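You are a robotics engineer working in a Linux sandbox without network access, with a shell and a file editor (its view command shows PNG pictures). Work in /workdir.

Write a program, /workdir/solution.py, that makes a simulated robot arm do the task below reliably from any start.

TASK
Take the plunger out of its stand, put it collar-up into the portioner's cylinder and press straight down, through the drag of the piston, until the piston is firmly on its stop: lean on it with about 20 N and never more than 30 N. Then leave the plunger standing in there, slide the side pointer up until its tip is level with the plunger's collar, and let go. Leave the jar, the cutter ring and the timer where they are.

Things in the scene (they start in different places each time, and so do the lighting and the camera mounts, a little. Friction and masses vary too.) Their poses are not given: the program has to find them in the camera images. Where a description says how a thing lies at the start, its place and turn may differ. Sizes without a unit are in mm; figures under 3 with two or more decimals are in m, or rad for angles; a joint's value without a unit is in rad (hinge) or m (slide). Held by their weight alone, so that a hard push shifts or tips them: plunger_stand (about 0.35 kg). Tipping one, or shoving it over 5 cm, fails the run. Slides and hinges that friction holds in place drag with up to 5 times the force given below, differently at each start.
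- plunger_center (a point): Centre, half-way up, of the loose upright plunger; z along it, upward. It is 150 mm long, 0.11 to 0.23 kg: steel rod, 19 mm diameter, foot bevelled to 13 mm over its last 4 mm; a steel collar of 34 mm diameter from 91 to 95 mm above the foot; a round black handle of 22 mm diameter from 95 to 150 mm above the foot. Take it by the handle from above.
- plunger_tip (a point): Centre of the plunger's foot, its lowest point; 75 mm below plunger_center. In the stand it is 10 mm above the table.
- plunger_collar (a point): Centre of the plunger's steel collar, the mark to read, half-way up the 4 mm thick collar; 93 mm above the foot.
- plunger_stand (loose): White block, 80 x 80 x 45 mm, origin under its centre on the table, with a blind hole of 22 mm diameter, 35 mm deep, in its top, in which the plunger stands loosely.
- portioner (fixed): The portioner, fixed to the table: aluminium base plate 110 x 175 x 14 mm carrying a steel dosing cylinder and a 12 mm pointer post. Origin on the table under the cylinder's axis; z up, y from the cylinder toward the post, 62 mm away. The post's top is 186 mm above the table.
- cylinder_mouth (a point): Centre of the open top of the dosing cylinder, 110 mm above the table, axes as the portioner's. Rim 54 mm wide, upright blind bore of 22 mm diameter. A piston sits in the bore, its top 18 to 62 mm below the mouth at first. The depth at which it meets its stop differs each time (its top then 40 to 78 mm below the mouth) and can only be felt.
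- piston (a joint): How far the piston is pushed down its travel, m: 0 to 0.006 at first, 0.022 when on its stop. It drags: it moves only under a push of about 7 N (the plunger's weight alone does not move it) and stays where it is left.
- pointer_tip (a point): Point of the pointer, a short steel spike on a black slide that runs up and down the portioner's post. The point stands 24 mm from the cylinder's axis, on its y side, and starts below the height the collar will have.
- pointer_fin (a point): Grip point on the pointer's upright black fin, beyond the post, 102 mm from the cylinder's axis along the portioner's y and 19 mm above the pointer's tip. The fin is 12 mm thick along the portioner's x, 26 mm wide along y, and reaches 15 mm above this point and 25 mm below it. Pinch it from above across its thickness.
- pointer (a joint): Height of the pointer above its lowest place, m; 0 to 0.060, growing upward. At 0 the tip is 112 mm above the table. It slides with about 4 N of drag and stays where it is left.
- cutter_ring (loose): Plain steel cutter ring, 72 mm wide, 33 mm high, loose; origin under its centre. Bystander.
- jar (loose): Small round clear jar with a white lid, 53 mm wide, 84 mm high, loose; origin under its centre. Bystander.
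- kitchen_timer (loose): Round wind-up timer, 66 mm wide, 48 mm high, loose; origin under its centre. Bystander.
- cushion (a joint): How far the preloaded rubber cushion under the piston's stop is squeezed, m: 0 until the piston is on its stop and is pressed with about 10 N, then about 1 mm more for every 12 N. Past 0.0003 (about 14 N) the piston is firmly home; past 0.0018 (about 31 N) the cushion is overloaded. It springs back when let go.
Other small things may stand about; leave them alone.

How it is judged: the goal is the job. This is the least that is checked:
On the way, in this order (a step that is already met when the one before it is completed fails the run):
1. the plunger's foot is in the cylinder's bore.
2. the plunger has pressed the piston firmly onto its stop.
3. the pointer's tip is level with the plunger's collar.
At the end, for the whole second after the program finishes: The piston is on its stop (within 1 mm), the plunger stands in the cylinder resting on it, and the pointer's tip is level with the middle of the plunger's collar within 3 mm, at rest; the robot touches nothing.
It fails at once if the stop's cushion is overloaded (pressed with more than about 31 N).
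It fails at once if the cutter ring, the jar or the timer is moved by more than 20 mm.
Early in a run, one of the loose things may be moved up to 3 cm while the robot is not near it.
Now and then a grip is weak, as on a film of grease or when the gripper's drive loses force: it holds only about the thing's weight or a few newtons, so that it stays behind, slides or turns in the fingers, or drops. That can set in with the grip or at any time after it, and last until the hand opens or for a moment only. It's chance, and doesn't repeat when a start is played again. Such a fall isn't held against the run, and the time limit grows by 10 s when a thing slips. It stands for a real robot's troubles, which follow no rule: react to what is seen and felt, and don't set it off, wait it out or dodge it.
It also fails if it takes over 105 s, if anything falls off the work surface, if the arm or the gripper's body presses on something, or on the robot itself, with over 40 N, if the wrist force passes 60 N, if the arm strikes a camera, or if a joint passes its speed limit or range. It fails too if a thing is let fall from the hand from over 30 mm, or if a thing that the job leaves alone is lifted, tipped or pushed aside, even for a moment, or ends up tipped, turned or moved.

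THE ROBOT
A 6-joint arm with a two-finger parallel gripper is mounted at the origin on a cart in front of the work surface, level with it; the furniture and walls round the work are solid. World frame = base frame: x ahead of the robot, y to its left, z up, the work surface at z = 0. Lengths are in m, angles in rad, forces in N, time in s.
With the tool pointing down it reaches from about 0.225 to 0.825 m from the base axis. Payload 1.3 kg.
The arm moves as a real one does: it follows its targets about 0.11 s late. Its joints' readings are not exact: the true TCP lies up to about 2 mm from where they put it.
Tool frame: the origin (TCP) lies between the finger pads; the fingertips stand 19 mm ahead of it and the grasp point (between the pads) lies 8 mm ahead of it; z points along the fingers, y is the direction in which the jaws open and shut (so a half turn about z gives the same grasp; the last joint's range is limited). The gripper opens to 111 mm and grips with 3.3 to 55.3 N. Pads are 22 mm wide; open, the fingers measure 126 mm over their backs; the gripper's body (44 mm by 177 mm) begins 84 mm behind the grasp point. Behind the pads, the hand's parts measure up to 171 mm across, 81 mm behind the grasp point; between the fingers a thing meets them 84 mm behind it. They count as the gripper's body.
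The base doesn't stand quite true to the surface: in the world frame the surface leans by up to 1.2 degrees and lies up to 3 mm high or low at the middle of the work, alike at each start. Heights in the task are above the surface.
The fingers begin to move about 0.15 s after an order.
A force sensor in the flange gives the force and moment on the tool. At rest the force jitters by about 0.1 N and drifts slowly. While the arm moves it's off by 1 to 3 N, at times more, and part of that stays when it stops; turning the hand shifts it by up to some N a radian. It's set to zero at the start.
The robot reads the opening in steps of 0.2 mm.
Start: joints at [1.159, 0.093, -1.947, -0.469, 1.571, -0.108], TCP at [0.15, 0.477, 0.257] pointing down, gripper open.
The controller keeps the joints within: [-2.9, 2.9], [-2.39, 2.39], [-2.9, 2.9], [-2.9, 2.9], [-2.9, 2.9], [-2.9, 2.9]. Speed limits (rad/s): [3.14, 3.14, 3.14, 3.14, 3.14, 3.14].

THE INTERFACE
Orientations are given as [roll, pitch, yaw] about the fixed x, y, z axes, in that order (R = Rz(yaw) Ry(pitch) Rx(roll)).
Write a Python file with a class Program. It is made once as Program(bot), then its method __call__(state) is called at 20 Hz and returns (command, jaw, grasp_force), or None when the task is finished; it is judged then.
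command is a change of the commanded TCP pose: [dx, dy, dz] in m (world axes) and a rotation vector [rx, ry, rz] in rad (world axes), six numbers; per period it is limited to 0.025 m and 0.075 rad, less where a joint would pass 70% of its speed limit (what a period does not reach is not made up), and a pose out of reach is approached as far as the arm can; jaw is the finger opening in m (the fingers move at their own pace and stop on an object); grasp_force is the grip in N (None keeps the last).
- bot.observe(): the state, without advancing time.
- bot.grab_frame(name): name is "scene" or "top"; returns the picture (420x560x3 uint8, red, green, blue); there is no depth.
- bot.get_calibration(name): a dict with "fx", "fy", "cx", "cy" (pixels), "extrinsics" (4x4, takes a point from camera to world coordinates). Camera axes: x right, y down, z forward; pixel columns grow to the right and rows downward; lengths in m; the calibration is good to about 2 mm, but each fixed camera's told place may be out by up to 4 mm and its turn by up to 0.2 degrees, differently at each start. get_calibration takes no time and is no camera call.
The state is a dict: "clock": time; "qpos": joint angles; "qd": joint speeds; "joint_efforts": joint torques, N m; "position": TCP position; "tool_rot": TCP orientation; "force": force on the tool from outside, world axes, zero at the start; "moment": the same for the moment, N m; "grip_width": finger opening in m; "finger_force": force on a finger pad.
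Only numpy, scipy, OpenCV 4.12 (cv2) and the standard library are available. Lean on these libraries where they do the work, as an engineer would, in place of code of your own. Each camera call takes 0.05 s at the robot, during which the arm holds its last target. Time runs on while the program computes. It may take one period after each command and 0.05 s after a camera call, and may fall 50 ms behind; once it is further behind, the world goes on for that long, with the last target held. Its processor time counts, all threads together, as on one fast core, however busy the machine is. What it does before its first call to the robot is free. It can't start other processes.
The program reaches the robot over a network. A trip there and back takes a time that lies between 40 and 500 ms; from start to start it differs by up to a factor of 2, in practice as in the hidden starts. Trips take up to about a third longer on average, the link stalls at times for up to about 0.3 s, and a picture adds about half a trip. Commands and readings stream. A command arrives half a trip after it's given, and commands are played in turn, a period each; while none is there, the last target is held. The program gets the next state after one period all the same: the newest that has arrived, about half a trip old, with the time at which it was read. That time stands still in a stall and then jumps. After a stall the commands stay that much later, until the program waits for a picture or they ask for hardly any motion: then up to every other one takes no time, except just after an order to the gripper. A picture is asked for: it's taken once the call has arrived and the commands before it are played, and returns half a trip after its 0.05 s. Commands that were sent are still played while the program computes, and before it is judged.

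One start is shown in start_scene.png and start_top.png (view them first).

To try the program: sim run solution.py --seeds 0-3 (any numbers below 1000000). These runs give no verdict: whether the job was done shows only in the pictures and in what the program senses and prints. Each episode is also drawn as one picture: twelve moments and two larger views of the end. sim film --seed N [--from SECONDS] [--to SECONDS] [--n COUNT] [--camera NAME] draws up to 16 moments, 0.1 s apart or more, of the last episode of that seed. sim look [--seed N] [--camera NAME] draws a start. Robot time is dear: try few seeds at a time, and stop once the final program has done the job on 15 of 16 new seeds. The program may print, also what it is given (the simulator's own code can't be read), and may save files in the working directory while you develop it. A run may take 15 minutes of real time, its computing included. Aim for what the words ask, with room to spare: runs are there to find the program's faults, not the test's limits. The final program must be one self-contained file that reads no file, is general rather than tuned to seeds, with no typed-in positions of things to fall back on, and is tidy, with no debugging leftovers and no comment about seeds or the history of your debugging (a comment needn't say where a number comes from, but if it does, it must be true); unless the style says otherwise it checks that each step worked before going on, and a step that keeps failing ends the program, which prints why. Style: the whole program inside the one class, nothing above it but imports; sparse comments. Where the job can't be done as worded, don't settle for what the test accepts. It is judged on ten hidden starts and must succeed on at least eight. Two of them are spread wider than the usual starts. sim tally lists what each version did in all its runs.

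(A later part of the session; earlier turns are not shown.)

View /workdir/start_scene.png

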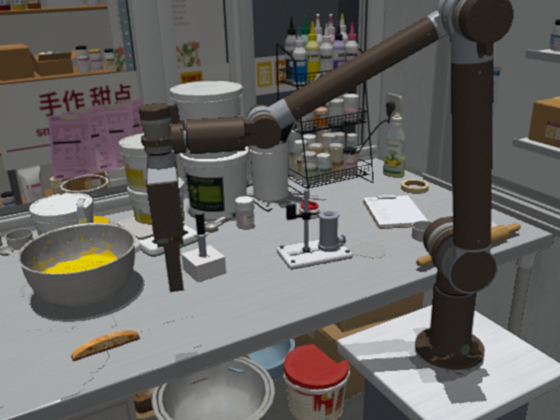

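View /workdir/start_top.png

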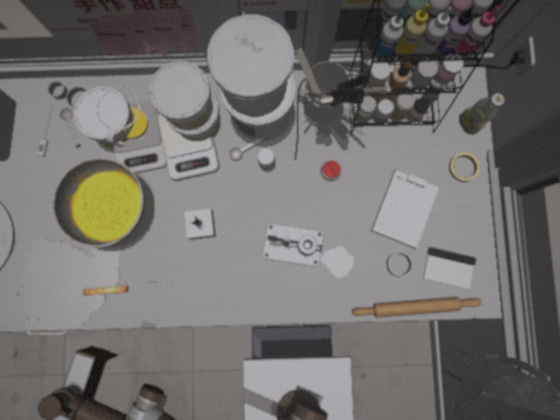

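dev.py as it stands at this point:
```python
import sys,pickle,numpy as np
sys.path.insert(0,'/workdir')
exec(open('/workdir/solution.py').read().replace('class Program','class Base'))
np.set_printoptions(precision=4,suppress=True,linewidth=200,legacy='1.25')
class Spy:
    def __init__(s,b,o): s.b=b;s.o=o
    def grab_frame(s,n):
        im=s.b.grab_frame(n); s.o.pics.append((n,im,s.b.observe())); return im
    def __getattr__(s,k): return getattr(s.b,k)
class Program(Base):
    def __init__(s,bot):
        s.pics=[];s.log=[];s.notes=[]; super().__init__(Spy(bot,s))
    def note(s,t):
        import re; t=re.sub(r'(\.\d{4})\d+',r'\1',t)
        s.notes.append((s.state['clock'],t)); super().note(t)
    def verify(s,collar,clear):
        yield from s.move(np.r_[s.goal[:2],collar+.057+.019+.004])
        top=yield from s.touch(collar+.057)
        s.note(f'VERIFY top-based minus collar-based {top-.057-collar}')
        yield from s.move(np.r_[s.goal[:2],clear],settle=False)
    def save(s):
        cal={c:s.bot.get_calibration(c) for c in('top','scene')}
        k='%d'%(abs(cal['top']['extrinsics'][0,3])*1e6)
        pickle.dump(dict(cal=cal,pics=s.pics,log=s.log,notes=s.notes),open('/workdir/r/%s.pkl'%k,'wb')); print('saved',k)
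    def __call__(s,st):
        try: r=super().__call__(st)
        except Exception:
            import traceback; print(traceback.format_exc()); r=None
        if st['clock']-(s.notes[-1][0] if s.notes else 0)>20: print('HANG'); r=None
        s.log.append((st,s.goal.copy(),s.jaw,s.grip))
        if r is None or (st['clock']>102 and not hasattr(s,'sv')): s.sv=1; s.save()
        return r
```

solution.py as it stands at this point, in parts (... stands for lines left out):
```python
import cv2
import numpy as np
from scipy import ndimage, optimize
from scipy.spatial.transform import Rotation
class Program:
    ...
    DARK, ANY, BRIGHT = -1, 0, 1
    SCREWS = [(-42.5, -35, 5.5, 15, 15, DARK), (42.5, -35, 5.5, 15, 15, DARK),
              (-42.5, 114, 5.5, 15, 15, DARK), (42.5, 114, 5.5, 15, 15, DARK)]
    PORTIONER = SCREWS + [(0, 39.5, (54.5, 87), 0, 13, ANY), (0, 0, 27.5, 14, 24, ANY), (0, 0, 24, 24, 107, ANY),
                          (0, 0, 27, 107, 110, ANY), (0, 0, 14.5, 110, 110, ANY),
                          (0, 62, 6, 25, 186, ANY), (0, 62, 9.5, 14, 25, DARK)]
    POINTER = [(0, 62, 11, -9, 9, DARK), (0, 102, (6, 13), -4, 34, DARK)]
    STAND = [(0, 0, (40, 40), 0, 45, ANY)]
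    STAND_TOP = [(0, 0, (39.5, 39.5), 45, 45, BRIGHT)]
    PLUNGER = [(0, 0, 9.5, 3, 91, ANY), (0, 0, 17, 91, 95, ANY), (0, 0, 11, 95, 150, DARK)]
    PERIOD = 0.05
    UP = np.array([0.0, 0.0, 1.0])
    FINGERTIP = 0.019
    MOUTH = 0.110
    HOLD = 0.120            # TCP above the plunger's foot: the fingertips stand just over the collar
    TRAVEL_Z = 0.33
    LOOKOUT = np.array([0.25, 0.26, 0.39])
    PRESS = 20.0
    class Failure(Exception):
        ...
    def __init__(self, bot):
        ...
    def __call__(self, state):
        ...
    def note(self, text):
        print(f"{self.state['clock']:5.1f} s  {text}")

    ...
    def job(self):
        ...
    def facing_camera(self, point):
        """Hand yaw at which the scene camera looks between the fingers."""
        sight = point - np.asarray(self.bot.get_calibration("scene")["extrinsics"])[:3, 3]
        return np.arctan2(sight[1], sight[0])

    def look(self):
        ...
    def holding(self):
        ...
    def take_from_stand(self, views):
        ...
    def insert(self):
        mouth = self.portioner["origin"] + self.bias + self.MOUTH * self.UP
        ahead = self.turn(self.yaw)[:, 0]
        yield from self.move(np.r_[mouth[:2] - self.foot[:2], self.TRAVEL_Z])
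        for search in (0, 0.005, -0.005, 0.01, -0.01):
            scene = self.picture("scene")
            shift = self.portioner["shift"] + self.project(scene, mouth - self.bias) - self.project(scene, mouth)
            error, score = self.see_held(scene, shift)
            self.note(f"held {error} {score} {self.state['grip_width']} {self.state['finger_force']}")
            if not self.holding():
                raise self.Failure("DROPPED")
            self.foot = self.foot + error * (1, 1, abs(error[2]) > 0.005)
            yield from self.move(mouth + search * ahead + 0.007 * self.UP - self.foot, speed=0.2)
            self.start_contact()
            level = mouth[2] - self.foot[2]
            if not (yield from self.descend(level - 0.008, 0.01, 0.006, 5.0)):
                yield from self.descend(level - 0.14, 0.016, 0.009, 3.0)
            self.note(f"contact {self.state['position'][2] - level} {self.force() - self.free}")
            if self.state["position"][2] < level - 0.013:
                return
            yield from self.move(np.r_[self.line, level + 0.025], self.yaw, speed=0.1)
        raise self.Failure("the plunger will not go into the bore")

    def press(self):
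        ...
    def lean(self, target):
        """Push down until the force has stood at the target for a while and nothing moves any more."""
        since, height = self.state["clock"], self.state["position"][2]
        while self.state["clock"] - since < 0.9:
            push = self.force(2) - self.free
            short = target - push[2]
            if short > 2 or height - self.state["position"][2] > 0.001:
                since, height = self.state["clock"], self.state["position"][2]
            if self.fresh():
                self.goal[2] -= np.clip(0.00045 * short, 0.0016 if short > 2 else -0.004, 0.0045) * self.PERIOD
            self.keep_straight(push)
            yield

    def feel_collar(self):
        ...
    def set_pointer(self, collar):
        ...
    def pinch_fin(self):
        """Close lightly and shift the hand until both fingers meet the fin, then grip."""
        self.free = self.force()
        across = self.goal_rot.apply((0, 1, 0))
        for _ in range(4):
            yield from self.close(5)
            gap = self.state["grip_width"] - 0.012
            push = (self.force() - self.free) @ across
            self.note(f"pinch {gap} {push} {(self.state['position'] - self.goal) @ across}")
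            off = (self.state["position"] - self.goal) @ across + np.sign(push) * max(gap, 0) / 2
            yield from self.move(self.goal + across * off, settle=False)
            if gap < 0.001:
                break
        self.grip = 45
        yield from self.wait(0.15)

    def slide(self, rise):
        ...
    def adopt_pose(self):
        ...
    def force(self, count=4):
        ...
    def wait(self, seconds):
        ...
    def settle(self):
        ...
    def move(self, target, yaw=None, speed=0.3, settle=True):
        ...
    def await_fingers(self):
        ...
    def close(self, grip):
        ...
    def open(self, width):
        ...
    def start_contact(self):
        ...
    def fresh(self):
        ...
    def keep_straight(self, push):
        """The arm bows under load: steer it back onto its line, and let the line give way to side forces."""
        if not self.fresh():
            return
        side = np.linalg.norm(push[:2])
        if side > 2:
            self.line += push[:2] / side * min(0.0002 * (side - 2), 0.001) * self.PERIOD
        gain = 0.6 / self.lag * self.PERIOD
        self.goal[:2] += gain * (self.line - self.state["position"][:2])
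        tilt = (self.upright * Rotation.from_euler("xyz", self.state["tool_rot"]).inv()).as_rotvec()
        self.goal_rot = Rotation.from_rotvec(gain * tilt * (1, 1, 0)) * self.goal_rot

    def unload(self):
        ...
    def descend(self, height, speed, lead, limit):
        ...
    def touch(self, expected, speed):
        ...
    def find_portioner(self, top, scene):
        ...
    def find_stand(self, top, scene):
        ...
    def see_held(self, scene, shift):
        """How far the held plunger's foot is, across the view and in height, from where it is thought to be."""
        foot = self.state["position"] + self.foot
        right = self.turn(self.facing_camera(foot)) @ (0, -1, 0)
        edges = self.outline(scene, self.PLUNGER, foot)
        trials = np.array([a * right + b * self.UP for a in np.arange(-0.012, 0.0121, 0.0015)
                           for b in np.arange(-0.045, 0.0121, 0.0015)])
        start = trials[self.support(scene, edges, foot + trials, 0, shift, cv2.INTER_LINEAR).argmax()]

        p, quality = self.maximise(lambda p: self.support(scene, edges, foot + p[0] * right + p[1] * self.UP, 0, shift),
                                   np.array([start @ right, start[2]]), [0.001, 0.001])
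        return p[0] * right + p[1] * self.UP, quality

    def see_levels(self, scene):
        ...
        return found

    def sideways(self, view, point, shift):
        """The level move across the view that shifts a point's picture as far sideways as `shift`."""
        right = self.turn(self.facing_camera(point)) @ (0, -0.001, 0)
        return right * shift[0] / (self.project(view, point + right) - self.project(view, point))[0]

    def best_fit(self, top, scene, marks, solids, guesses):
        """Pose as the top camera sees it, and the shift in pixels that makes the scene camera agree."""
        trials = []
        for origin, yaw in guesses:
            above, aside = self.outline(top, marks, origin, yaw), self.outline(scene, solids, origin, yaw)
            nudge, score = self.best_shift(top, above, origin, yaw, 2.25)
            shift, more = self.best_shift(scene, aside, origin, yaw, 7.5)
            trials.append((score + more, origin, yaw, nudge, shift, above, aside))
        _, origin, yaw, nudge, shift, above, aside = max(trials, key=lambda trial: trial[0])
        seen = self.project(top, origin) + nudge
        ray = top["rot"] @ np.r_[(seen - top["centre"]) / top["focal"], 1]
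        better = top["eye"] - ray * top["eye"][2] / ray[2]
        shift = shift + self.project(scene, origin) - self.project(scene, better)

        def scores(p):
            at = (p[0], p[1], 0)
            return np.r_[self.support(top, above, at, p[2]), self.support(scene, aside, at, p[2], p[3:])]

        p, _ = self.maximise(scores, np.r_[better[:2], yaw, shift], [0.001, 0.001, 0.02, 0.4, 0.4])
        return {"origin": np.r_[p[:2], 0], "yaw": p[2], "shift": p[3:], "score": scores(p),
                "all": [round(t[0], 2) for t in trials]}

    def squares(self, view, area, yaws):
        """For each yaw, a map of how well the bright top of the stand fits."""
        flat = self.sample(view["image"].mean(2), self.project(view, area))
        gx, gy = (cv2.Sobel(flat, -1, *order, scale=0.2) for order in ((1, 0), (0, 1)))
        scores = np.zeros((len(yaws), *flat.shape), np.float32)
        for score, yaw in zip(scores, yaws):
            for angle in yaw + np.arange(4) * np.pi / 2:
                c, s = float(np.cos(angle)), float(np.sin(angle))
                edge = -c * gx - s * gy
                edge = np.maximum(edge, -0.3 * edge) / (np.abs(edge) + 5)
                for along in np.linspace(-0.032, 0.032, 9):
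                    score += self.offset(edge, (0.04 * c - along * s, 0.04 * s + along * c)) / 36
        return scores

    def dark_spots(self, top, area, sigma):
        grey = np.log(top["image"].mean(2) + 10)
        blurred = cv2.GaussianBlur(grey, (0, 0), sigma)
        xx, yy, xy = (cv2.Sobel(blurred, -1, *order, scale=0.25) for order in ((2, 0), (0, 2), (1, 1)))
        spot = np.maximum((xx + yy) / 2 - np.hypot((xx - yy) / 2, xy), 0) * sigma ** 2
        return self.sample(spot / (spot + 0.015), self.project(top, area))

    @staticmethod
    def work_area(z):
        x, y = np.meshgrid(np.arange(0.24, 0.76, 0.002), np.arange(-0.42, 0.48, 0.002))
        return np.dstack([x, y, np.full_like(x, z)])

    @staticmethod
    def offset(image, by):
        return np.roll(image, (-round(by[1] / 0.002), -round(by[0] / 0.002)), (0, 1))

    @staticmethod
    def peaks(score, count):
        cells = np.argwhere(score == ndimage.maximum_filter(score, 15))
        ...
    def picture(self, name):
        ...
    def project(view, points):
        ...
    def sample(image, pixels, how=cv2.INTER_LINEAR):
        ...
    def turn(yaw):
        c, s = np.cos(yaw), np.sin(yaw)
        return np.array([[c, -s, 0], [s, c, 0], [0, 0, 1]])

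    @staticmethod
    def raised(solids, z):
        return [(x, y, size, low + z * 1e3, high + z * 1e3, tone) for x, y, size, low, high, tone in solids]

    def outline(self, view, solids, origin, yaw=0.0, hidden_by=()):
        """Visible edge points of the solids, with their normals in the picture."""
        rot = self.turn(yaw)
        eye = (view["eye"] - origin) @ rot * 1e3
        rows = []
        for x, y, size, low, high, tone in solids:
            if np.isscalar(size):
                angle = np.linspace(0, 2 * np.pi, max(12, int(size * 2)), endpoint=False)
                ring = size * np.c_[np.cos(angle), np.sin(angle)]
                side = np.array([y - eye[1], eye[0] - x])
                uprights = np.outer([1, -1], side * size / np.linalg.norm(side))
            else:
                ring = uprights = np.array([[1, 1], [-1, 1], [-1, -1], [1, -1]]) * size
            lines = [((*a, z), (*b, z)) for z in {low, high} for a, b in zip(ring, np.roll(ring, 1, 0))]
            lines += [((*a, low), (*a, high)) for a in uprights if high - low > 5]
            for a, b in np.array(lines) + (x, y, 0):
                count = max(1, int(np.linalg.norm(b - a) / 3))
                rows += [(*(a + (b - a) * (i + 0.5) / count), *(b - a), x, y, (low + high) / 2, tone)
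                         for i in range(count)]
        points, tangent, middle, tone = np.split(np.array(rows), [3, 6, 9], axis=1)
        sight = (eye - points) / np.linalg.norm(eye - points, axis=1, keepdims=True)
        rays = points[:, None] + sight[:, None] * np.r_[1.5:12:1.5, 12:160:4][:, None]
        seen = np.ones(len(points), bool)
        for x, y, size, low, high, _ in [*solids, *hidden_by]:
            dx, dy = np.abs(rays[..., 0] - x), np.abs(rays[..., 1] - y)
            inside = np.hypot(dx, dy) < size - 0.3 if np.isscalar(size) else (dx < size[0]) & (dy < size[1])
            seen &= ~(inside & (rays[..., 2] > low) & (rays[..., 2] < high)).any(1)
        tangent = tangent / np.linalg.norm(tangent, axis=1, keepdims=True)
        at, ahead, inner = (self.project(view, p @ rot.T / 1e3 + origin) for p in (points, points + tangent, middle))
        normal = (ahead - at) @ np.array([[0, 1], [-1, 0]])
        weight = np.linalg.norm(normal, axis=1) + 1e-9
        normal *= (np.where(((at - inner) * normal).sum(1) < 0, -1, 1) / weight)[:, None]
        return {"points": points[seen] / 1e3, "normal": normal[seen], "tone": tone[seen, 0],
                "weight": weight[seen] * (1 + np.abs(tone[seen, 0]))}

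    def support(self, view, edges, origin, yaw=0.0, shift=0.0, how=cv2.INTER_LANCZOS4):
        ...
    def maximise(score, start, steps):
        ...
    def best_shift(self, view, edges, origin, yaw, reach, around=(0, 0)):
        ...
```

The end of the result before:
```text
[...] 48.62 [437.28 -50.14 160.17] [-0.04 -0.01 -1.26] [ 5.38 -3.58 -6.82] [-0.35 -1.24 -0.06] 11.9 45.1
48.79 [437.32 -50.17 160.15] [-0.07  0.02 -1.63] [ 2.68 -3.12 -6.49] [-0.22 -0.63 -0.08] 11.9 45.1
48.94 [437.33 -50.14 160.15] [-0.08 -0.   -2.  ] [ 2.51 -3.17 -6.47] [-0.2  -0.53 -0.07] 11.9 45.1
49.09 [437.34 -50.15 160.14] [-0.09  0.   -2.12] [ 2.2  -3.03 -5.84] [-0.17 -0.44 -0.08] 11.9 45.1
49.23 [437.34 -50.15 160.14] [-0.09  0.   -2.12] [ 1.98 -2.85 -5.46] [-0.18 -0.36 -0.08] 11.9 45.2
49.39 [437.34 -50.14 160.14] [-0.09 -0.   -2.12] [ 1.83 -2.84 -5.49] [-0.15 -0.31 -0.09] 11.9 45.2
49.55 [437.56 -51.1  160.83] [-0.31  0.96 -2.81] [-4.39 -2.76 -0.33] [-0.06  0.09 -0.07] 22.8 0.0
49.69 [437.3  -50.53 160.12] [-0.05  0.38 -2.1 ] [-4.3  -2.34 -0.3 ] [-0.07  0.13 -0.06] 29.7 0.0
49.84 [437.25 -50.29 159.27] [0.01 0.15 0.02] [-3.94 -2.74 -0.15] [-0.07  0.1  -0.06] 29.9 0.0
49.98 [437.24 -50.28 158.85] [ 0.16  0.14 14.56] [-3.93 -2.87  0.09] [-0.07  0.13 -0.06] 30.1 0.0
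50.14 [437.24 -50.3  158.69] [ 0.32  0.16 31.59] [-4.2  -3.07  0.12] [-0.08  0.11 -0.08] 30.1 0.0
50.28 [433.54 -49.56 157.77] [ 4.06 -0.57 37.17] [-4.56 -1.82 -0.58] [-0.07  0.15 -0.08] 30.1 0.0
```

```bash
cd /workdir; cp solution.py v1.py; cat > head.py <<'E'
import cv2
import numpy as np
from scipy import ndimage, optimize
from scipy.spatial.transform import Rotation


class Program:
    """Finds things by fitting edge models to both cameras; takes the heights that matter by touch."""

    # Solids in mm: (x, y, radius or (half x, half y), z from, z to, tone against the surroundings).
    DARK, ANY, BRIGHT = -1, 0, 1
    SCREWS = [(-42.5, -35, 5.5, 15, 15, DARK), (42.5, -35, 5.5, 15, 15, DARK),
              (-42.5, 114, 5.5, 15, 15, DARK), (42.5, 114, 5.5, 15, 15, DARK)]
    PORTIONER = SCREWS + [(0, 39.5, (54.5, 87), 0, 13, ANY), (0, 0, 27.5, 14, 24, ANY), (0, 0, 24, 24, 107, ANY),
                          (0, 0, 27, 107, 110, ANY), (0, 0, 14.5, 110, 110, ANY),
                          (0, 62, 6, 25, 186, ANY), (0, 62, 9.5, 14, 25, DARK)]
    POINTER = [(0, 62, 11, -9, 9, DARK), (0, 102, (6, 13), -4, 34, DARK)]
    PLUNGER = [(0, 0, 9.5, 3, 91, ANY), (0, 0, 17, 91, 95, ANY), (0, 0, 11, 95, 150, DARK)]
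    HANDLE = [(0, 0, 17, -2, 2, ANY), (0, 0, 11, 2, 57, DARK)]
    LYING = [(-77, 0, (45.5, 9.5), 13, 13, ANY), (0, 0, (27.5, 11), 20, 20, DARK)]
    STAND = [(0, 0, (40, 40), 0, 45, ANY), (0, 0, 9.5, 45, 101, ANY), (0, 0, 17, 101, 105, ANY),
             (0, 0, 11, 105, 160, DARK)]
    STAND_TOP = [(0, 0, (39.5, 39.5), 45, 45, BRIGHT)]

    PERIOD = 0.05
    UP = np.array([0.0, 0.0, 1.0])
    LOOKOUT = np.array([0.25, 0.26, 0.39])  # the arm is out of both cameras' way here
    CELL = 0.002                            # of the search grid on the table
    FINGERTIP = 0.019
    MOUTH, POST_TOP, FIN_TOP = 0.110, 0.186, 0.034
    COLLAR, LENGTH = 0.093, 0.150
    HOLD = 0.120                            # TCP over the plunger's foot: fingertips just above the collar
    PRESS = 20.0

    class Failure(Exception):
        pass

    class Dropped(Exception):
        pass

    def __init__(self, bot):
        self.bot = bot
        self.state, self.recent, self.stale = None, [], 0
        self.goal = self.sent = self.goal_rot = self.sent_rot = None
        self.jaw, self.grip, self.carrying = 0.05, 20.0, False
        self.lag = 0.45
        self.steps = self.job()

    def __call__(self, state):
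        self.state = state
        self.stale += 1
        if not self.recent or state["clock"] > self.recent[-1]["clock"]:
            self.recent, self.stale = self.recent[-5:] + [state], 0
        if self.goal is None:
            self.adopt_pose()
        try:
            if self.carrying and not self.holding():
                self.carrying = False
                self.steps.throw(self.Dropped())
            else:
                next(self.steps)
        except StopIteration:
            return None
        except self.Failure as why:
            self.report(f"Giving up: {why}.")
            return None
        command = np.r_[self.goal - self.sent, (self.goal_rot * self.sent_rot.inv()).as_rotvec()]
        self.sent, self.sent_rot = self.goal.copy(), self.goal_rot
        return command, self.jaw, self.grip

    def report(self, text):
        print(f"{self.state['clock']:5.1f} s  {text}")

    # ---- the job ----

    def job(self):
        self.yaw = self.facing_camera(self.LOOKOUT)
        views = yield from self.survey()
        self.first_top = views[0]
        self.portioner = self.find_portioner(*views)
        origin = self.portioner["origin"]
        self.yaw = self.facing_camera(origin)
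        # Across the scene camera's view, trust both cameras alike.
        right = self.turn(self.yaw) @ (0, -0.001, 0)
        pixels = self.project(views[1], origin + right) - self.project(views[1], origin)
        self.bias = 0.5 * right * self.portioner["shift"][0] / pixels[0]
        self.shift = self.portioner["shift"] - 0.5 * pixels * self.portioner["shift"][0] / pixels[0]
        self.axis = origin + self.bias

        fetch = self.take_from_stand(views)
        for _ in range(3):
            try:
                yield from fetch
                yield from self.press()
                break
            except self.Dropped:
                self.report("The plunger fell out of the hand.")
                fetch = self.recover()
        else:
            raise self.Failure("the plunger keeps falling")
        collar = yield from self.feel_collar()
        yield from self.set_pointer(collar)

    def survey(self):
        if self.goal[0] > self.LOOKOUT[0] + 0.01:
            yield from self.move(np.r_[self.goal[:2], max(self.goal[2], 0.28)], settle=False)
        yield from self.move(self.LOOKOUT, self.yaw, speed=0.4)
        self.adopt_pose()
        top = self.picture("top")
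        before = self.bot.observe()["clock"]
        scene = self.picture("scene")
        self.lag = np.clip(self.bot.observe()["clock"] - before, 0.45, 0.8)
        return top, scene

    def take_from_stand(self, views):
        last = None
        for _ in range(4):
            stand = self.stand = self.find_stand(*views)
            spot = stand["origin"] + self.bias
            self.jaw = 0.05
            yield from self.move(spot + 0.21 * self.UP, self.yaw)
            seen = self.still_there(stand, views[1], self.picture("scene"))
            if seen or last is not None and np.linalg.norm(spot - last) < 0.002:
                break
            self.report("The stand is not where it was; looking again.")
            last = spot
            views = yield from self.survey()
        else:
            raise self.Failure("the stand does not keep still")

        for _ in range(4):
            yield from self.move(spot + (0.01 + self.HOLD) * self.UP, speed=0.15)
            empty = self.force()
            yield from self.close(40)
            if not self.holding():
                raise self.Failure("there is no plunger in the stand")
            self.foot = spot + 0.01 * self.UP - self.state["position"]
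            yield from self.move(self.goal + 0.025 * self.UP, speed=0.08)
            slid = -self.see_held(self.picture("scene"))[2] if seen else 0.025 * (self.force()[2] > empty[2] - 0.5)
            if self.holding() and slid < 0.007:
                yield from self.insert()
                return
            self.report("The plunger slid in the fingers; gripping it anew.")
            yield from self.move(self.goal - max(0.025 - slid, 0) * self.UP, speed=0.08)
            yield from self.open(0.05)
        raise self.Failure("the plunger keeps sliding out of the fingers")

    def insert(self, yaw=None):
        self.carrying = True
        height = self.POST_TOP + 0.025 - self.foot[2]
        yield from self.move(np.r_[self.goal[:2], height], speed=0.25, settle=False)
        yield from self.move(np.r_[self.axis[:2] - self.foot[:2], height], yaw)
        for search in (0, 0.005, -0.005, 0.01, -0.01):
            error = self.see_held(self.picture("scene"), leaning=yaw is not None)
            self.foot = self.foot + error * (1, 1, abs(error[2]) > 0.005)
            level = self.MOUTH - self.foot[2]
            aim = self.axis + search * self.turn(self.yaw)[:, 0] - self.foot
            yield from self.move(np.r_[aim[:2], level + 0.007], speed=0.2)
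            self.start_contact()
            if not (yield from self.descend(level - 0.008, 0.01, 0.006, 5.0)):
                if not (yield from self.descend(0.032 + self.COLLAR + self.FINGERTIP, 0.016, 0.009, 3.0)):
                    raise self.Failure("the plunger met no piston")
            if self.state["position"][2] < level - 0.013:
                self.axis = (self.state["position"] + self.foot) * (1, 1, 0)
                return
            self.report("The plunger met the rim; trying beside it.")
            yield from self.move(np.r_[self.line, level + 0.025], self.upright.as_euler("xyz")[2], speed=0.1)
        raise self.Failure("the plunger will not go into the bore")

    def press(self):
        start = self.state["position"][2]
        for target in (self.PRESS, self.PRESS + 4):
            push = yield from self.lean(target)
            travel = start - self.state["position"][2]
            self.report(f"Pressed {travel * 1e3:.0f} mm down, leaning with {push:.1f} N.")
            if travel > 0.014:      # a shorter way may mean a stiff piston, not its stop
                break
        yield from self.unload()
        self.carrying = False

    def feel_collar(self):
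        """Let go and lower the fingertips onto the collar; returns the height of its middle."""
        self.jaw = 0.026
        yield from self.move(self.state["position"] + 0.001 * self.UP, settle=False)
        yield from self.await_fingers()
        top = yield from self.touch(self.MOUTH - 0.078 + self.COLLAR - 0.008, 0.0055)
        if top is None or top > self.MOUTH - 0.040 + self.COLLAR + 0.009:
            raise self.Failure("the plunger does not stand as deep as the piston's stop")
        self.jaw = 0.034
        return top - 0.002

    def set_pointer(self, collar):
        fin = self.axis + self.turn(self.portioner["yaw"]) @ (0, 0.102, 0)
        middle = np.arctan2(fin[1], fin[0]) - 1.0
        yaw = middle + (self.portioner["yaw"] - middle) % np.pi - np.pi / 2
        over = self.FIN_TOP + self.FINGERTIP
        clear = max(collar - self.COLLAR + self.LENGTH, self.POST_TOP) + self.FINGERTIP + 0.015
        yield from self.move(np.r_[self.goal[:2], clear], speed=0.2, settle=False)
        yield from self.wait(0.15)
        self.jaw = 0.0
        yield from self.move(fin + clear * self.UP)
        scene = self.picture("scene")
        seen = self.see_pointer(scene)
        guess, margin = seen + np.clip(collar - self.see_collar(scene)[0], -0.003, 0.003), 0.005
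        for _ in range(5):
            yield from self.move(fin + (guess + over + margin) * self.UP, speed=0.15)
            top = yield from self.touch(self.FIN_TOP + 0.105, 0.003)
            if top is None:
                raise self.Failure("the fingers do not find the pointer's fin")
            tip = top - self.FIN_TOP
            self.report(f"The pointer's tip is {(tip - collar) * 1e3:+.1f} mm from the collar.")
            if abs(tip - collar) < 0.0013:
                yield from self.move(np.r_[fin[:2], max(clear, self.goal[2] + 0.02)], speed=0.15)
                return
            offset = tip - seen
            yield from self.move(fin + (tip + over + 0.012) * self.UP, speed=0.1, settle=False)
            self.jaw = 0.034
            yield from self.move(np.r_[fin[:2], max(self.goal[2], clear - 0.05)], yaw, settle=False)
            if self.state["grip_width"] < 0.03:
                yield from self.await_fingers()
            yield from self.move(fin + (tip + 0.027) * self.UP, speed=0.15)
            target = self.state["position"][2] + collar + 0.0003 - tip
            yield from self.pinch_fin()
            fin = self.state["position"] * (1, 1, 0)
            yield from self.slide(target)
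            yield from self.open(0.03)
            yield from self.move(fin + (max(collar, tip) + over + 0.008) * self.UP, speed=0.15, settle=False)
            yield from self.wait(0.2)
            self.jaw = 0.0
            seen = self.see_pointer(self.picture("scene"))
            guess, margin = (collar, 0.0025) if abs(seen + offset - collar) < 0.003 else (seen + offset, 0.004)
        raise self.Failure("the pointer will not come level with the collar")

    def pinch_fin(self):
        """Close lightly and shift the hand until both fingers meet the fin, then grip."""
        self.free = self.force()
        across = self.goal_rot.apply((0, 1, 0))
        for _ in range(4):
            yield from self.close(5)
            gap = self.state["grip_width"] - 0.012
            if gap < -0.004:
                raise self.Failure("the fingers missed the pointer's fin")
            side = np.sign((self.force() - self.free) @ across)
            off = (self.state["position"] - self.goal) @ across + side * max(gap, 0) / 2
            yield from self.move(self.goal + across * off, settle=False)
            if gap < 0.001:
                break
        self.grip = 45
        yield from self.wait(0.15)

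    def slide(self, target):
        sense = np.sign(target - self.state["position"][2])
        self.upright = self.goal_rot
        while (left := sense * (target - self.state["position"][2])) > 0.0006:
            if np.linalg.norm(self.force(2) - self.free) > 45:
                break
            if self.fresh():
                self.goal[2] += sense * np.clip(0.45 / self.lag * left, 0.0015, 0.02) * self.PERIOD
            yield
        yield from self.unload()

    # ---- after a fall ----

    def recover(self):
        self.jaw = 0.05
        top, scene = yield from self.survey()
        collar, in_bore = self.see_collar(scene)
        foot = self.stand["origin"] + self.COLLAR * self.UP + 0.01 * self.UP
        in_stand = self.best_shift(scene, self.outline(scene, self.HANDLE, foot), foot, 0, 3, self.stand["shift"])[1]
        lying = self.find_lying(top)
        self.report(f"DEV bore {in_bore} stand {in_stand} lying {lying}")
        if max(in_bore, in_stand, lying["score"]) < 0.33:
            raise self.Failure("the fallen plunger is nowhere to be seen")
        if lying["score"] > max(in_bore, in_stand):
            yield from self.stand_up(lying)
            yield from self.unload()
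            self.carrying = False
            yield from self.open(0.036)
            collar = self.state["position"][2] + self.foot[2] + self.COLLAR
            yield from self.move(self.axis + (collar + 0.085) * self.UP, settle=False)
        elif in_stand > in_bore:
            yield from self.take_from_stand((top, scene))
            return
        self.jaw = 0.036
        yield from self.move(self.axis + (collar + 0.10) * self.UP, self.yaw, settle=False)
        yield from self.move(self.axis + (collar + self.FINGERTIP + 0.01) * self.UP, speed=0.15)
        self.start_contact()
        yield from self.close(40)
        self.carrying = True

    def stand_up(self, lying):
        """Pinch the end of the handle lightly and swing it up over the foot, then put the plunger in the bore."""
        along, radius = self.turn(lying["yaw"])[:, 0], 0.137
        foot = lying["origin"] + self.bias - 0.1225 * along
        middle = np.arctan2(foot[1], foot[0])
        yaw = middle + (lying["yaw"] - middle + np.pi / 2) % np.pi - np.pi / 2
        arc = [foot + (radius * np.cos(a) + 0.008 * (1 - np.sin(a)) * 0) * along
               + (radius * np.sin(a) + 0.009 * np.cos(a) + 0.008) * self.UP
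               for a in 0.08 + (np.pi / 2 - 0.08) * (1 - np.cos(np.linspace(0, np.pi, 60))) / 2]
        yield from self.move(np.r_[arc[0][:2], 0.25], yaw, settle=False)
        yield from self.move(arc[0] + 0.02 * self.UP, speed=0.25)
        self.start_contact()
        if (yield from self.descend(arc[0][2], 0.025, 0.015, 5.0)):
            raise self.Failure("something is in the way of the fallen plunger")
        yield from self.close(5)
        if not self.holding():
            raise self.Failure("the fingers missed the fallen plunger")
        self.carrying = True
        for point in arc:
            self.goal = point.copy()
            yield
        yield from self.move(self.goal + 0.015 * self.UP, speed=0.04)
        yield from self.close(40)
        self.foot = -(radius + 0.008) * self.UP
        yield from self.insert(self.yaw - np.pi / 2 if yaw < self.yaw else self.yaw + np.pi / 2)

    # ---- motion and touch ----

    def adopt_pose(self):
        self.goal, self.sent = np.array(self.state["position"]), np.array(self.state["position"])
        self.goal_rot = self.sent_rot = Rotation.from_euler("xyz", self.state["tool_rot"])

    def force(self, count=4):
        return np.mean([s["force"] for s in self.recent[-count:]], 0)

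    def holding(self):
        return self.state["grip_width"] > 0.016

    def fresh(self):
        return self.stale < 2

    def wait(self, seconds):
        end = self.state["clock"] + seconds
        for _ in range(int(seconds / self.PERIOD)):
            yield
        while self.state["clock"] < end:
            yield

    def move(self, target, yaw=None, speed=0.3, settle=True):
        start, start_rot = self.goal.copy(), self.goal_rot
        end_rot = start_rot if yaw is None else Rotation.from_euler("xyz", (np.pi, 0, yaw))
        swing = (end_rot * start_rot.inv()).as_rotvec()
        distance = np.linalg.norm(target - start)
        seconds = max(1.5 * distance / speed, 1.15 * np.linalg.norm(swing), 2 * np.sqrt(distance))
        for u in np.linspace(0, 1, int(seconds / self.PERIOD) + 3)[1:]:
            share = u * u * (3 - 2 * u)
            self.goal = start + share * (target - start)
            self.goal_rot = Rotation.from_rotvec(share * swing) * start_rot
            yield
        if settle:
            yield from self.await_still("position", self.lag, 3)

    def await_still(self, key, seconds, count):
        yield from self.wait(seconds)
        for _ in range(40):
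            if np.max(np.ptp([s[key] for s in self.recent[-count:]], axis=0)) < 0.0003:
                return
            yield

    def await_fingers(self):
        yield from self.await_still("grip_width", self.lag + 0.15, 4)

    def close(self, grip):
        self.jaw, self.grip = 0.0, grip
        yield from self.await_fingers()

    def open(self, width):
        self.jaw = width
        yield from self.await_fingers()

    def start_contact(self):
        self.free = self.force()
        self.line = np.array(self.state["position"][:2])
        self.upright = Rotation.from_euler("xyz", self.state["tool_rot"])

    def keep_straight(self, push):
        """The arm bows under load: steer it back onto its line, and let the line give way to side forces."""
        side = np.linalg.norm(push[:2])
        if side > 2:
            self.line += push[:2] / side * min(0.0002 * (side - 2), 0.001) * self.PERIOD
        gain = 0.6 / self.lag * self.PERIOD
        self.goal[:2] += gain * (self.line - self.state["position"][:2])
        tilt = (self.upright * Rotation.from_euler("xyz", self.state["tool_rot"]).inv()).as_rotvec()
        self.goal_rot = Rotation.from_rotvec(gain * tilt * (1, 1, 0)) * self.goal_rot

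    def descend(self, height, speed, lead, limit):
        """Go down to a height, creeping whenever `lead` ahead of the arm; True if a force stops it first."""
        while self.state["position"][2] > height + 0.001:
            push = self.force(2) - self.free
            if push[2] > limit:
                return True
            if self.fresh():
                room = self.goal[2] - max(self.state["position"][2] - lead, height - 0.002)
                self.goal[2] -= np.clip(room, 0.001 * self.PERIOD, speed * self.PERIOD)
                self.keep_straight(push)
            yield
        return False

    def touch(self, floor, speed):
        """Height of the surface under the fingertips, or None if there is none down to `floor`."""
        self.start_contact()
        if not (yield from self.descend(floor + self.FINGERTIP, speed, 0.0008 + 0.45 * speed, 1.2)):
            return None
        self.goal[2] = lowest = self.state["position"][2]
        for _ in self.wait(self.lag):
            lowest = min(lowest, self.state["position"][2])
            yield
        return lowest - self.FINGERTIP

    def lean(self, target):
        """Push down until the force has stood at the target for a while and nothing moves any more."""
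        since, height = self.state["clock"], self.state["position"][2]
        while self.state["clock"] - since < 0.9:
            push = self.force(2) - self.free
            short = target - push[2]
            if short > 1.5 or height - self.state["position"][2] > 0.001:
                since, height = self.state["clock"], self.state["position"][2]
            if self.fresh():
                speed = np.clip(0.00045 * short, 0.0015 if short > 1.5 else -0.004, 0.0045)
                self.goal[2] -= speed * 0.45 / self.lag * self.PERIOD
                self.keep_straight(push)
            yield
        return (self.force() - self.free)[2]

    def unload(self):
        """Take most of the load off the hand, so that it does not jump when the fingers open."""
        yield from self.move(np.array(self.state["position"]), self.upright.as_euler("xyz")[2], 0.03, settle=False)
        for _ in range(60):
            push = self.force(2) - self.free
            if abs(push[2]) < 6:
                break
            if self.fresh():
                self.goal[2] += np.clip(0.0004 * push[2], -0.005, 0.005) * self.PERIOD
            yield

    # ---- finding things ----

    def facing_camera(self, point):
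        """Hand yaw at which the scene camera looks between the fingers."""
        sight = point - np.asarray(self.bot.get_calibration("scene")["extrinsics"])[:3, 3]
        return np.arctan2(sight[1], sight[0])

    def find_portioner(self, top, scene):
        area = self.work_area(0.015)
        spots = cv2.dilate(self.dark_spots(top, area, 1.0), np.ones((2, 2)))
        screws = np.array([(x, y, 0) for x, y, *_ in self.SCREWS]) / 1e3
        middle = screws.mean(0)
        yaws = np.radians(np.arange(-90, 90, 2))
        scores = np.array([sum(self.offset(spots, s) for s in (screws - middle) @ self.turn(yaw).T) for yaw in yaws])
        guesses = [(area[cell] * (1, 1, 0) - self.turn(yaw) @ middle, yaw) for cell in self.peaks(scores.max(0), 3)
                   for yaw in yaws[scores[:, cell[0], cell[1]].argmax()] + np.array([0, np.pi])]
        return self.best_fit("portioner", top, scene, self.SCREWS, self.PORTIONER, guesses)

    def find_stand(self, top, scene):
        area = self.work_area(0.045)
        yaws = np.radians(np.arange(0, 90, 7.5))
        scores = self.squares(top, area, yaws)
        scores += [cv2.dilate(score, np.ones((7, 7))) for score in self.squares(scene, area, yaws)]
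        handle = cv2.dilate(self.dark_spots(top, self.work_area(0.13), 2.0), np.ones((3, 3)))
        guesses = [(area[cell] * (1, 1, 0), yaws[scores[:, cell[0], cell[1]].argmax()])
                   for cell in self.peaks(scores.max(0) + 0.6 * handle, 5)]
        return self.best_fit("plunger's stand", top, scene, self.STAND_TOP, self.STAND, guesses)

    def find_lying(self, top):
        """Middle of the handle and heading of a lying plunger, from what has changed on the table."""
        change = dict(top, image=top["image"] - self.first_top["image"])
        area = self.work_area(0.02)
        darker = cv2.GaussianBlur(self.sample(-change["image"].mean(2), self.project(top, area)), (0, 0), 7)
        trials = []
        for cell in self.peaks(darker, 3):
            origin = area[cell] * (1, 1, 0)
            span = np.arange(-0.024, 0.025, 0.004)
            near = origin + np.array([(x, y, 0) for x in span for y in span])
            for yaw in np.radians(np.arange(0, 360, 7.5)):
                edges = self.outline(change, self.LYING, origin, yaw)
                scores = self.support(change, edges, near, yaw, how=cv2.INTER_LINEAR)
                trials.append((scores.max(), near[scores.argmax()], yaw, edges))
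        _, origin, yaw, edges = max(trials, key=lambda trial: trial[0])
        p, score = self.maximise(lambda p: self.support(change, edges, (p[0], p[1], 0), p[2]),
                                 np.r_[origin[:2], yaw], [0.002, 0.002, 0.04])
        return {"origin": np.r_[p[:2], 0], "yaw": p[2], "score": score}

    def still_there(self, stand, before, now):
        """The hand's shadow can mislead the fit of the block, and clutter that of the handle: either may vouch."""
        for solids, origin in ((self.STAND, stand["origin"]), (self.HANDLE, stand["origin"] + 0.103 * self.UP)):
            edges = self.outline(now, solids, origin, stand["yaw"])
            (was, old), (lies, new) = (self.best_shift(view, edges, origin, stand["yaw"], 4.5, stand["shift"])
                                       for view in (before, now))
            if np.linalg.norm(lies - was) < 0.6 and new > max(0.75 * old, 0.3):
                return True
        return False

    def see_held(self, scene, leaning=False):
        """How far the held plunger's foot is, across the view and in height, from where it is thought to be."""
        foot = self.state["position"] + self.foot
        right = self.turn(self.facing_camera(foot)) @ (0, -1, 0)
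        edges = self.outline(scene, self.PLUNGER, foot)
        offsets = np.array([a * right + b * self.UP for a in np.arange(-0.009, 0.0091, 0.0015)
                            for b in np.arange(-0.045, 0.0121, 0.0015)])
        trials = []
        for lean in np.arange(-0.24, 0.241, 0.02) if leaning else [0]:
            bent = dict(edges, points=edges["points"] + np.outer(-self.foot[2] - edges["points"][:, 2], right * lean))
            scores = self.support(scene, bent, foot + offsets, 0, self.shift, cv2.INTER_LINEAR)
            trials.append((scores.max(), offsets[scores.argmax()], lean, bent))
        _, start, lean, edges = max(trials, key=lambda trial: trial[0])
        p, score = self.maximise(lambda p: self.support(scene, edges, foot + p[0] * right + p[1] * self.UP, 0, self.shift),
                                 np.array([start @ right, start[2]]), [0.001, 0.001])
        self.report(f"DEV held {p} {lean} {score}")
        if score < 0.3:
            return np.zeros(3)
        return (p[0] - lean * self.foot[2]) * right + p[1] * self.UP

    def see_pointer(self, scene):
        return self.see_height(scene, self.POINTER, 0.108, 0.176)[0]

    def see_collar(self, scene):
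        return self.see_height(scene, self.HANDLE, 0.118, 0.192)

    def see_height(self, scene, solids, low, high):
        origin, yaw, shift = (self.portioner[key] for key in ("origin", "yaw", "shift"))
        edges = self.outline(scene, solids, origin + (low + high) / 2 * self.UP, yaw)
        heights = np.arange(low, high, 0.0002)
        scores = self.support(scene, edges, origin + np.outer(heights, self.UP), yaw, shift)
        return heights[scores.argmax()], scores.max()

E
python3 - <<'E'
v=open('v1.py').read()
t=v[v.index('    def best_fit'):]
t=t.replace('def best_fit(self, top,','def best_fit(self, name, top,')
a=t.index('        p, _ = self.maximise(scores'); b=t.index('    def squares')
t=t[:a]+'''        p, score = self.maximise(scores, np.r_[better[:2], yaw, shift], [0.001, 0.001, 0.02, 0.4, 0.4])
        if score < 0.75:
            raise self.Failure(f"the {name} is nowhere to be seen")
        return {"origin": np.r_[p[:2], 0], "yaw": p[2], "shift": p[3:]}

'''+t[b:]
a=t.index('    @staticmethod\n    def raised'); b=t.index('    def outline'); t=t[:a]+t[b:]
t=t.replace(', hidden_by=()','').replace('[*solids, *hidden_by]','solids')
t=t.replace('    @staticmethod\n    def work_area(z)','    def work_area(self, z)').replace('    @staticmethod\n    def offset(image','    def offset(self, image')
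t=t.replace('0.76, 0.002','0.76, self.CELL').replace('0.48, 0.002','0.48, self.CELL').replace('/ 0.002','/ self.CELL')
open('solution.py','w').write(open('head.py').read()+t)
E
cat > dev.py <<'E'
import sys,pickle,re,numpy as np
exec(open('/workdir/solution.py').read().replace('class Program','class Base'))
np.set_printoptions(precision=4,suppress=True,linewidth=200,legacy='1.25')
FAULT=open('/workdir/fault.txt').read().split()
class Spy:
    def __init__(s,b,o): s.b=b;s.o=o
    def grab_frame(s,n):
        im=s.b.grab_frame(n); s.o.pics.append((n,im,s.b.observe())); return im
    def __getattr__(s,k): return getattr(s.b,k)
class Program(Base):
    def __init__(s,bot):
        s.pics=[];s.log=[];s.fired=None; super().__init__(Spy(bot,s))
    def report(s,t): super().report(re.sub(r'(\.\d{4})\d+',r'\1',t))
    def best_fit(s,*a):
        r=super().best_fit(*a); s.report(f'{a[0]} {r}'); return r
    def slide(s,t):
        if FAULT[0]=='fin' and not s.fired: s.fired=-9; t-=0.009
        yield from super().slide(t)
    def insert(s,*a):
        if FAULT[0]=='rim' and not s.fired: s.fired=-9; s.axis=s.axis+float(FAULT[1])*s.turn(s.yaw)[:,0]
        yield from super().insert(*a)
    def save(s):
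        cal={c:s.bot.get_calibration(c) for c in('top','scene')}
        k='%d'%(abs(cal['top']['extrinsics'][0,3])*1e6)
        pickle.dump(dict(cal=cal,pics=s.pics,log=s.log,attrs={a:getattr(s,a,None) for a in('portioner','stand','shift','bias','yaw')}),open('/workdir/r/%s.pkl'%k,'wb')); print('saved',k)
    def __call__(s,st):
        try: r=super().__call__(st)
        except Exception:
            import traceback; print(traceback.format_exc()); r=None
        s.log.append((st,s.goal.copy(),s.jaw,s.grip))
        if r is not None and s.carrying and not s.fired:
            a=np.linalg.norm(s.goal[:2]-s.stand['origin'][:2]); b=np.linalg.norm(s.goal[:2]-s.axis[:2])
            if FAULT[0]=='table' and a>float(FAULT[1])*(a+b) or FAULT[0]=='bore' and b<.01 and s.goal[2]<.22 or FAULT[0]=='stand': s.fired=st['clock']; print('inject',st['clock'])
        if r is not None and s.fired and st['clock']-s.fired<.3: r=(r[0],0.026,r[2])
        if r is None or (st['clock']>103 and not hasattr(s,'sv')): s.sv=1; s.save()
        return r
E
echo table 0.35 > fault.txt; sim run dev.py --seeds 10-11
```

```text
seed 10: ran (97.23 s, 2.11 s of it while the program computed)
  peaks (forces smoothed over 0.04 s; joint_speed as a share of its limit): {'wrist_N': 21.04, 'joint_speed': 0.4}
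  printed:
      2.5 s  portioner {'origin': array([0.4823, 0.0597, 0.    ]), 'yaw': -0.2105, 'shift': array([0.4914, 0.2904])}
      2.5 s  plunger's stand {'origin': array([ 0.6057, -0.1526,  0.    ]), 'yaw': 0.2364, 'shift': array([0.7193, 0.2507])}
     11.2 s  DEV held [0.0001 0.0011] 0 0.4387
    inject 13.2167
     14.1 s  The plunger fell out of the hand.
     16.3 s  DEV bore 0.1988 stand 0.1203 lying {'origin': array([ 0.6425, -0.0125,  0.    ]), 'yaw': 5.9024, 'score': 0.4866}
     31.9 s  DEV held [0.009  0.0118] 0.1199 0.3058
     34.2 s  The plunger met the rim; trying beside it.
     35.4 s  DEV held [ 0.0071 -0.0165] -0.0800 0.2872
     37.2 s  The plunger met the rim; trying beside it.
     38.4 s  DEV held [ 0.0078 -0.0179] -0.0600 0.2866
     49.7 s  The plunger fell out of the hand.
     52.1 s  DEV bore 0.4266 stand 0.1210 lying {'origin': array([0.2389, 0.4437, 0.    ]), 'yaw': 0.6818, 'score': 0.2711}
     69.4 s  Pressed 18 mm down, leaning with 20.3 N.
     82.1 s  The pointer's tip is -21.9 mm from the collar.
     94.4 s  The pointer's tip is -0.1 mm from the collar.
    saved 421865
seed 11: ran (57.73 s, 1.81 s of it while the program computed)
  peaks (forces smoothed over 0.04 s; joint_speed as a share of its limit): {'wrist_N': 7.73, 'joint_speed': 0.53}
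  printed:
      2.4 s  portioner {'origin': array([0.5742, 0.2108, 0.    ]), 'yaw': -0.2760, 'shift': array([-0.9145,  1.0547])}
      2.4 s  plunger's stand {'origin': array([ 0.3991, -0.154 ,  0.    ]), 'yaw': 1.0469, 'shift': array([-1.1317,  0.3004])}
     10.8 s  DEV held [0.0004 0.0045] 0 0.4018
    inject 13.1083
     14.0 s  The plunger fell out of the hand.
     16.1 s  DEV bore 0.1470 stand 0.2058 lying {'origin': array([0.531 , 0.1424, 0.    ]), 'yaw': 1.1933, 'score': 0.4787}
     30.5 s  DEV held [-0.0009  0.0061] 0.2399 0.3325
     34.2 s  The plunger met the rim; trying beside it.
     35.6 s  DEV held [-0.0094 -0.0337] 0.1999 0.2433
     39.2 s  The plunger met the rim; trying beside it.
     40.6 s  DEV held [-0.0096 -0.0357] 0.1999 0.2405
     44.2 s  The plunger met the rim; trying beside it.
     45.5 s  DEV held [-0.005  -0.0137] -0.0200 0.2439
     49.1 s  The plunger met the rim; trying beside it.
     50.5 s  DEV held [-0.0106 -0.0374] 0.1999 0.2333
     54.8 s  The plunger met the rim; trying beside it.
     56.2 s  Giving up: the plunger will not go into the bore.
    saved 411193
seed 10 drawn, picture: /workdir/pics/film_37_10.png
seed 11 drawn, picture: /workdir/pics/film_37_11.png
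2 run
```

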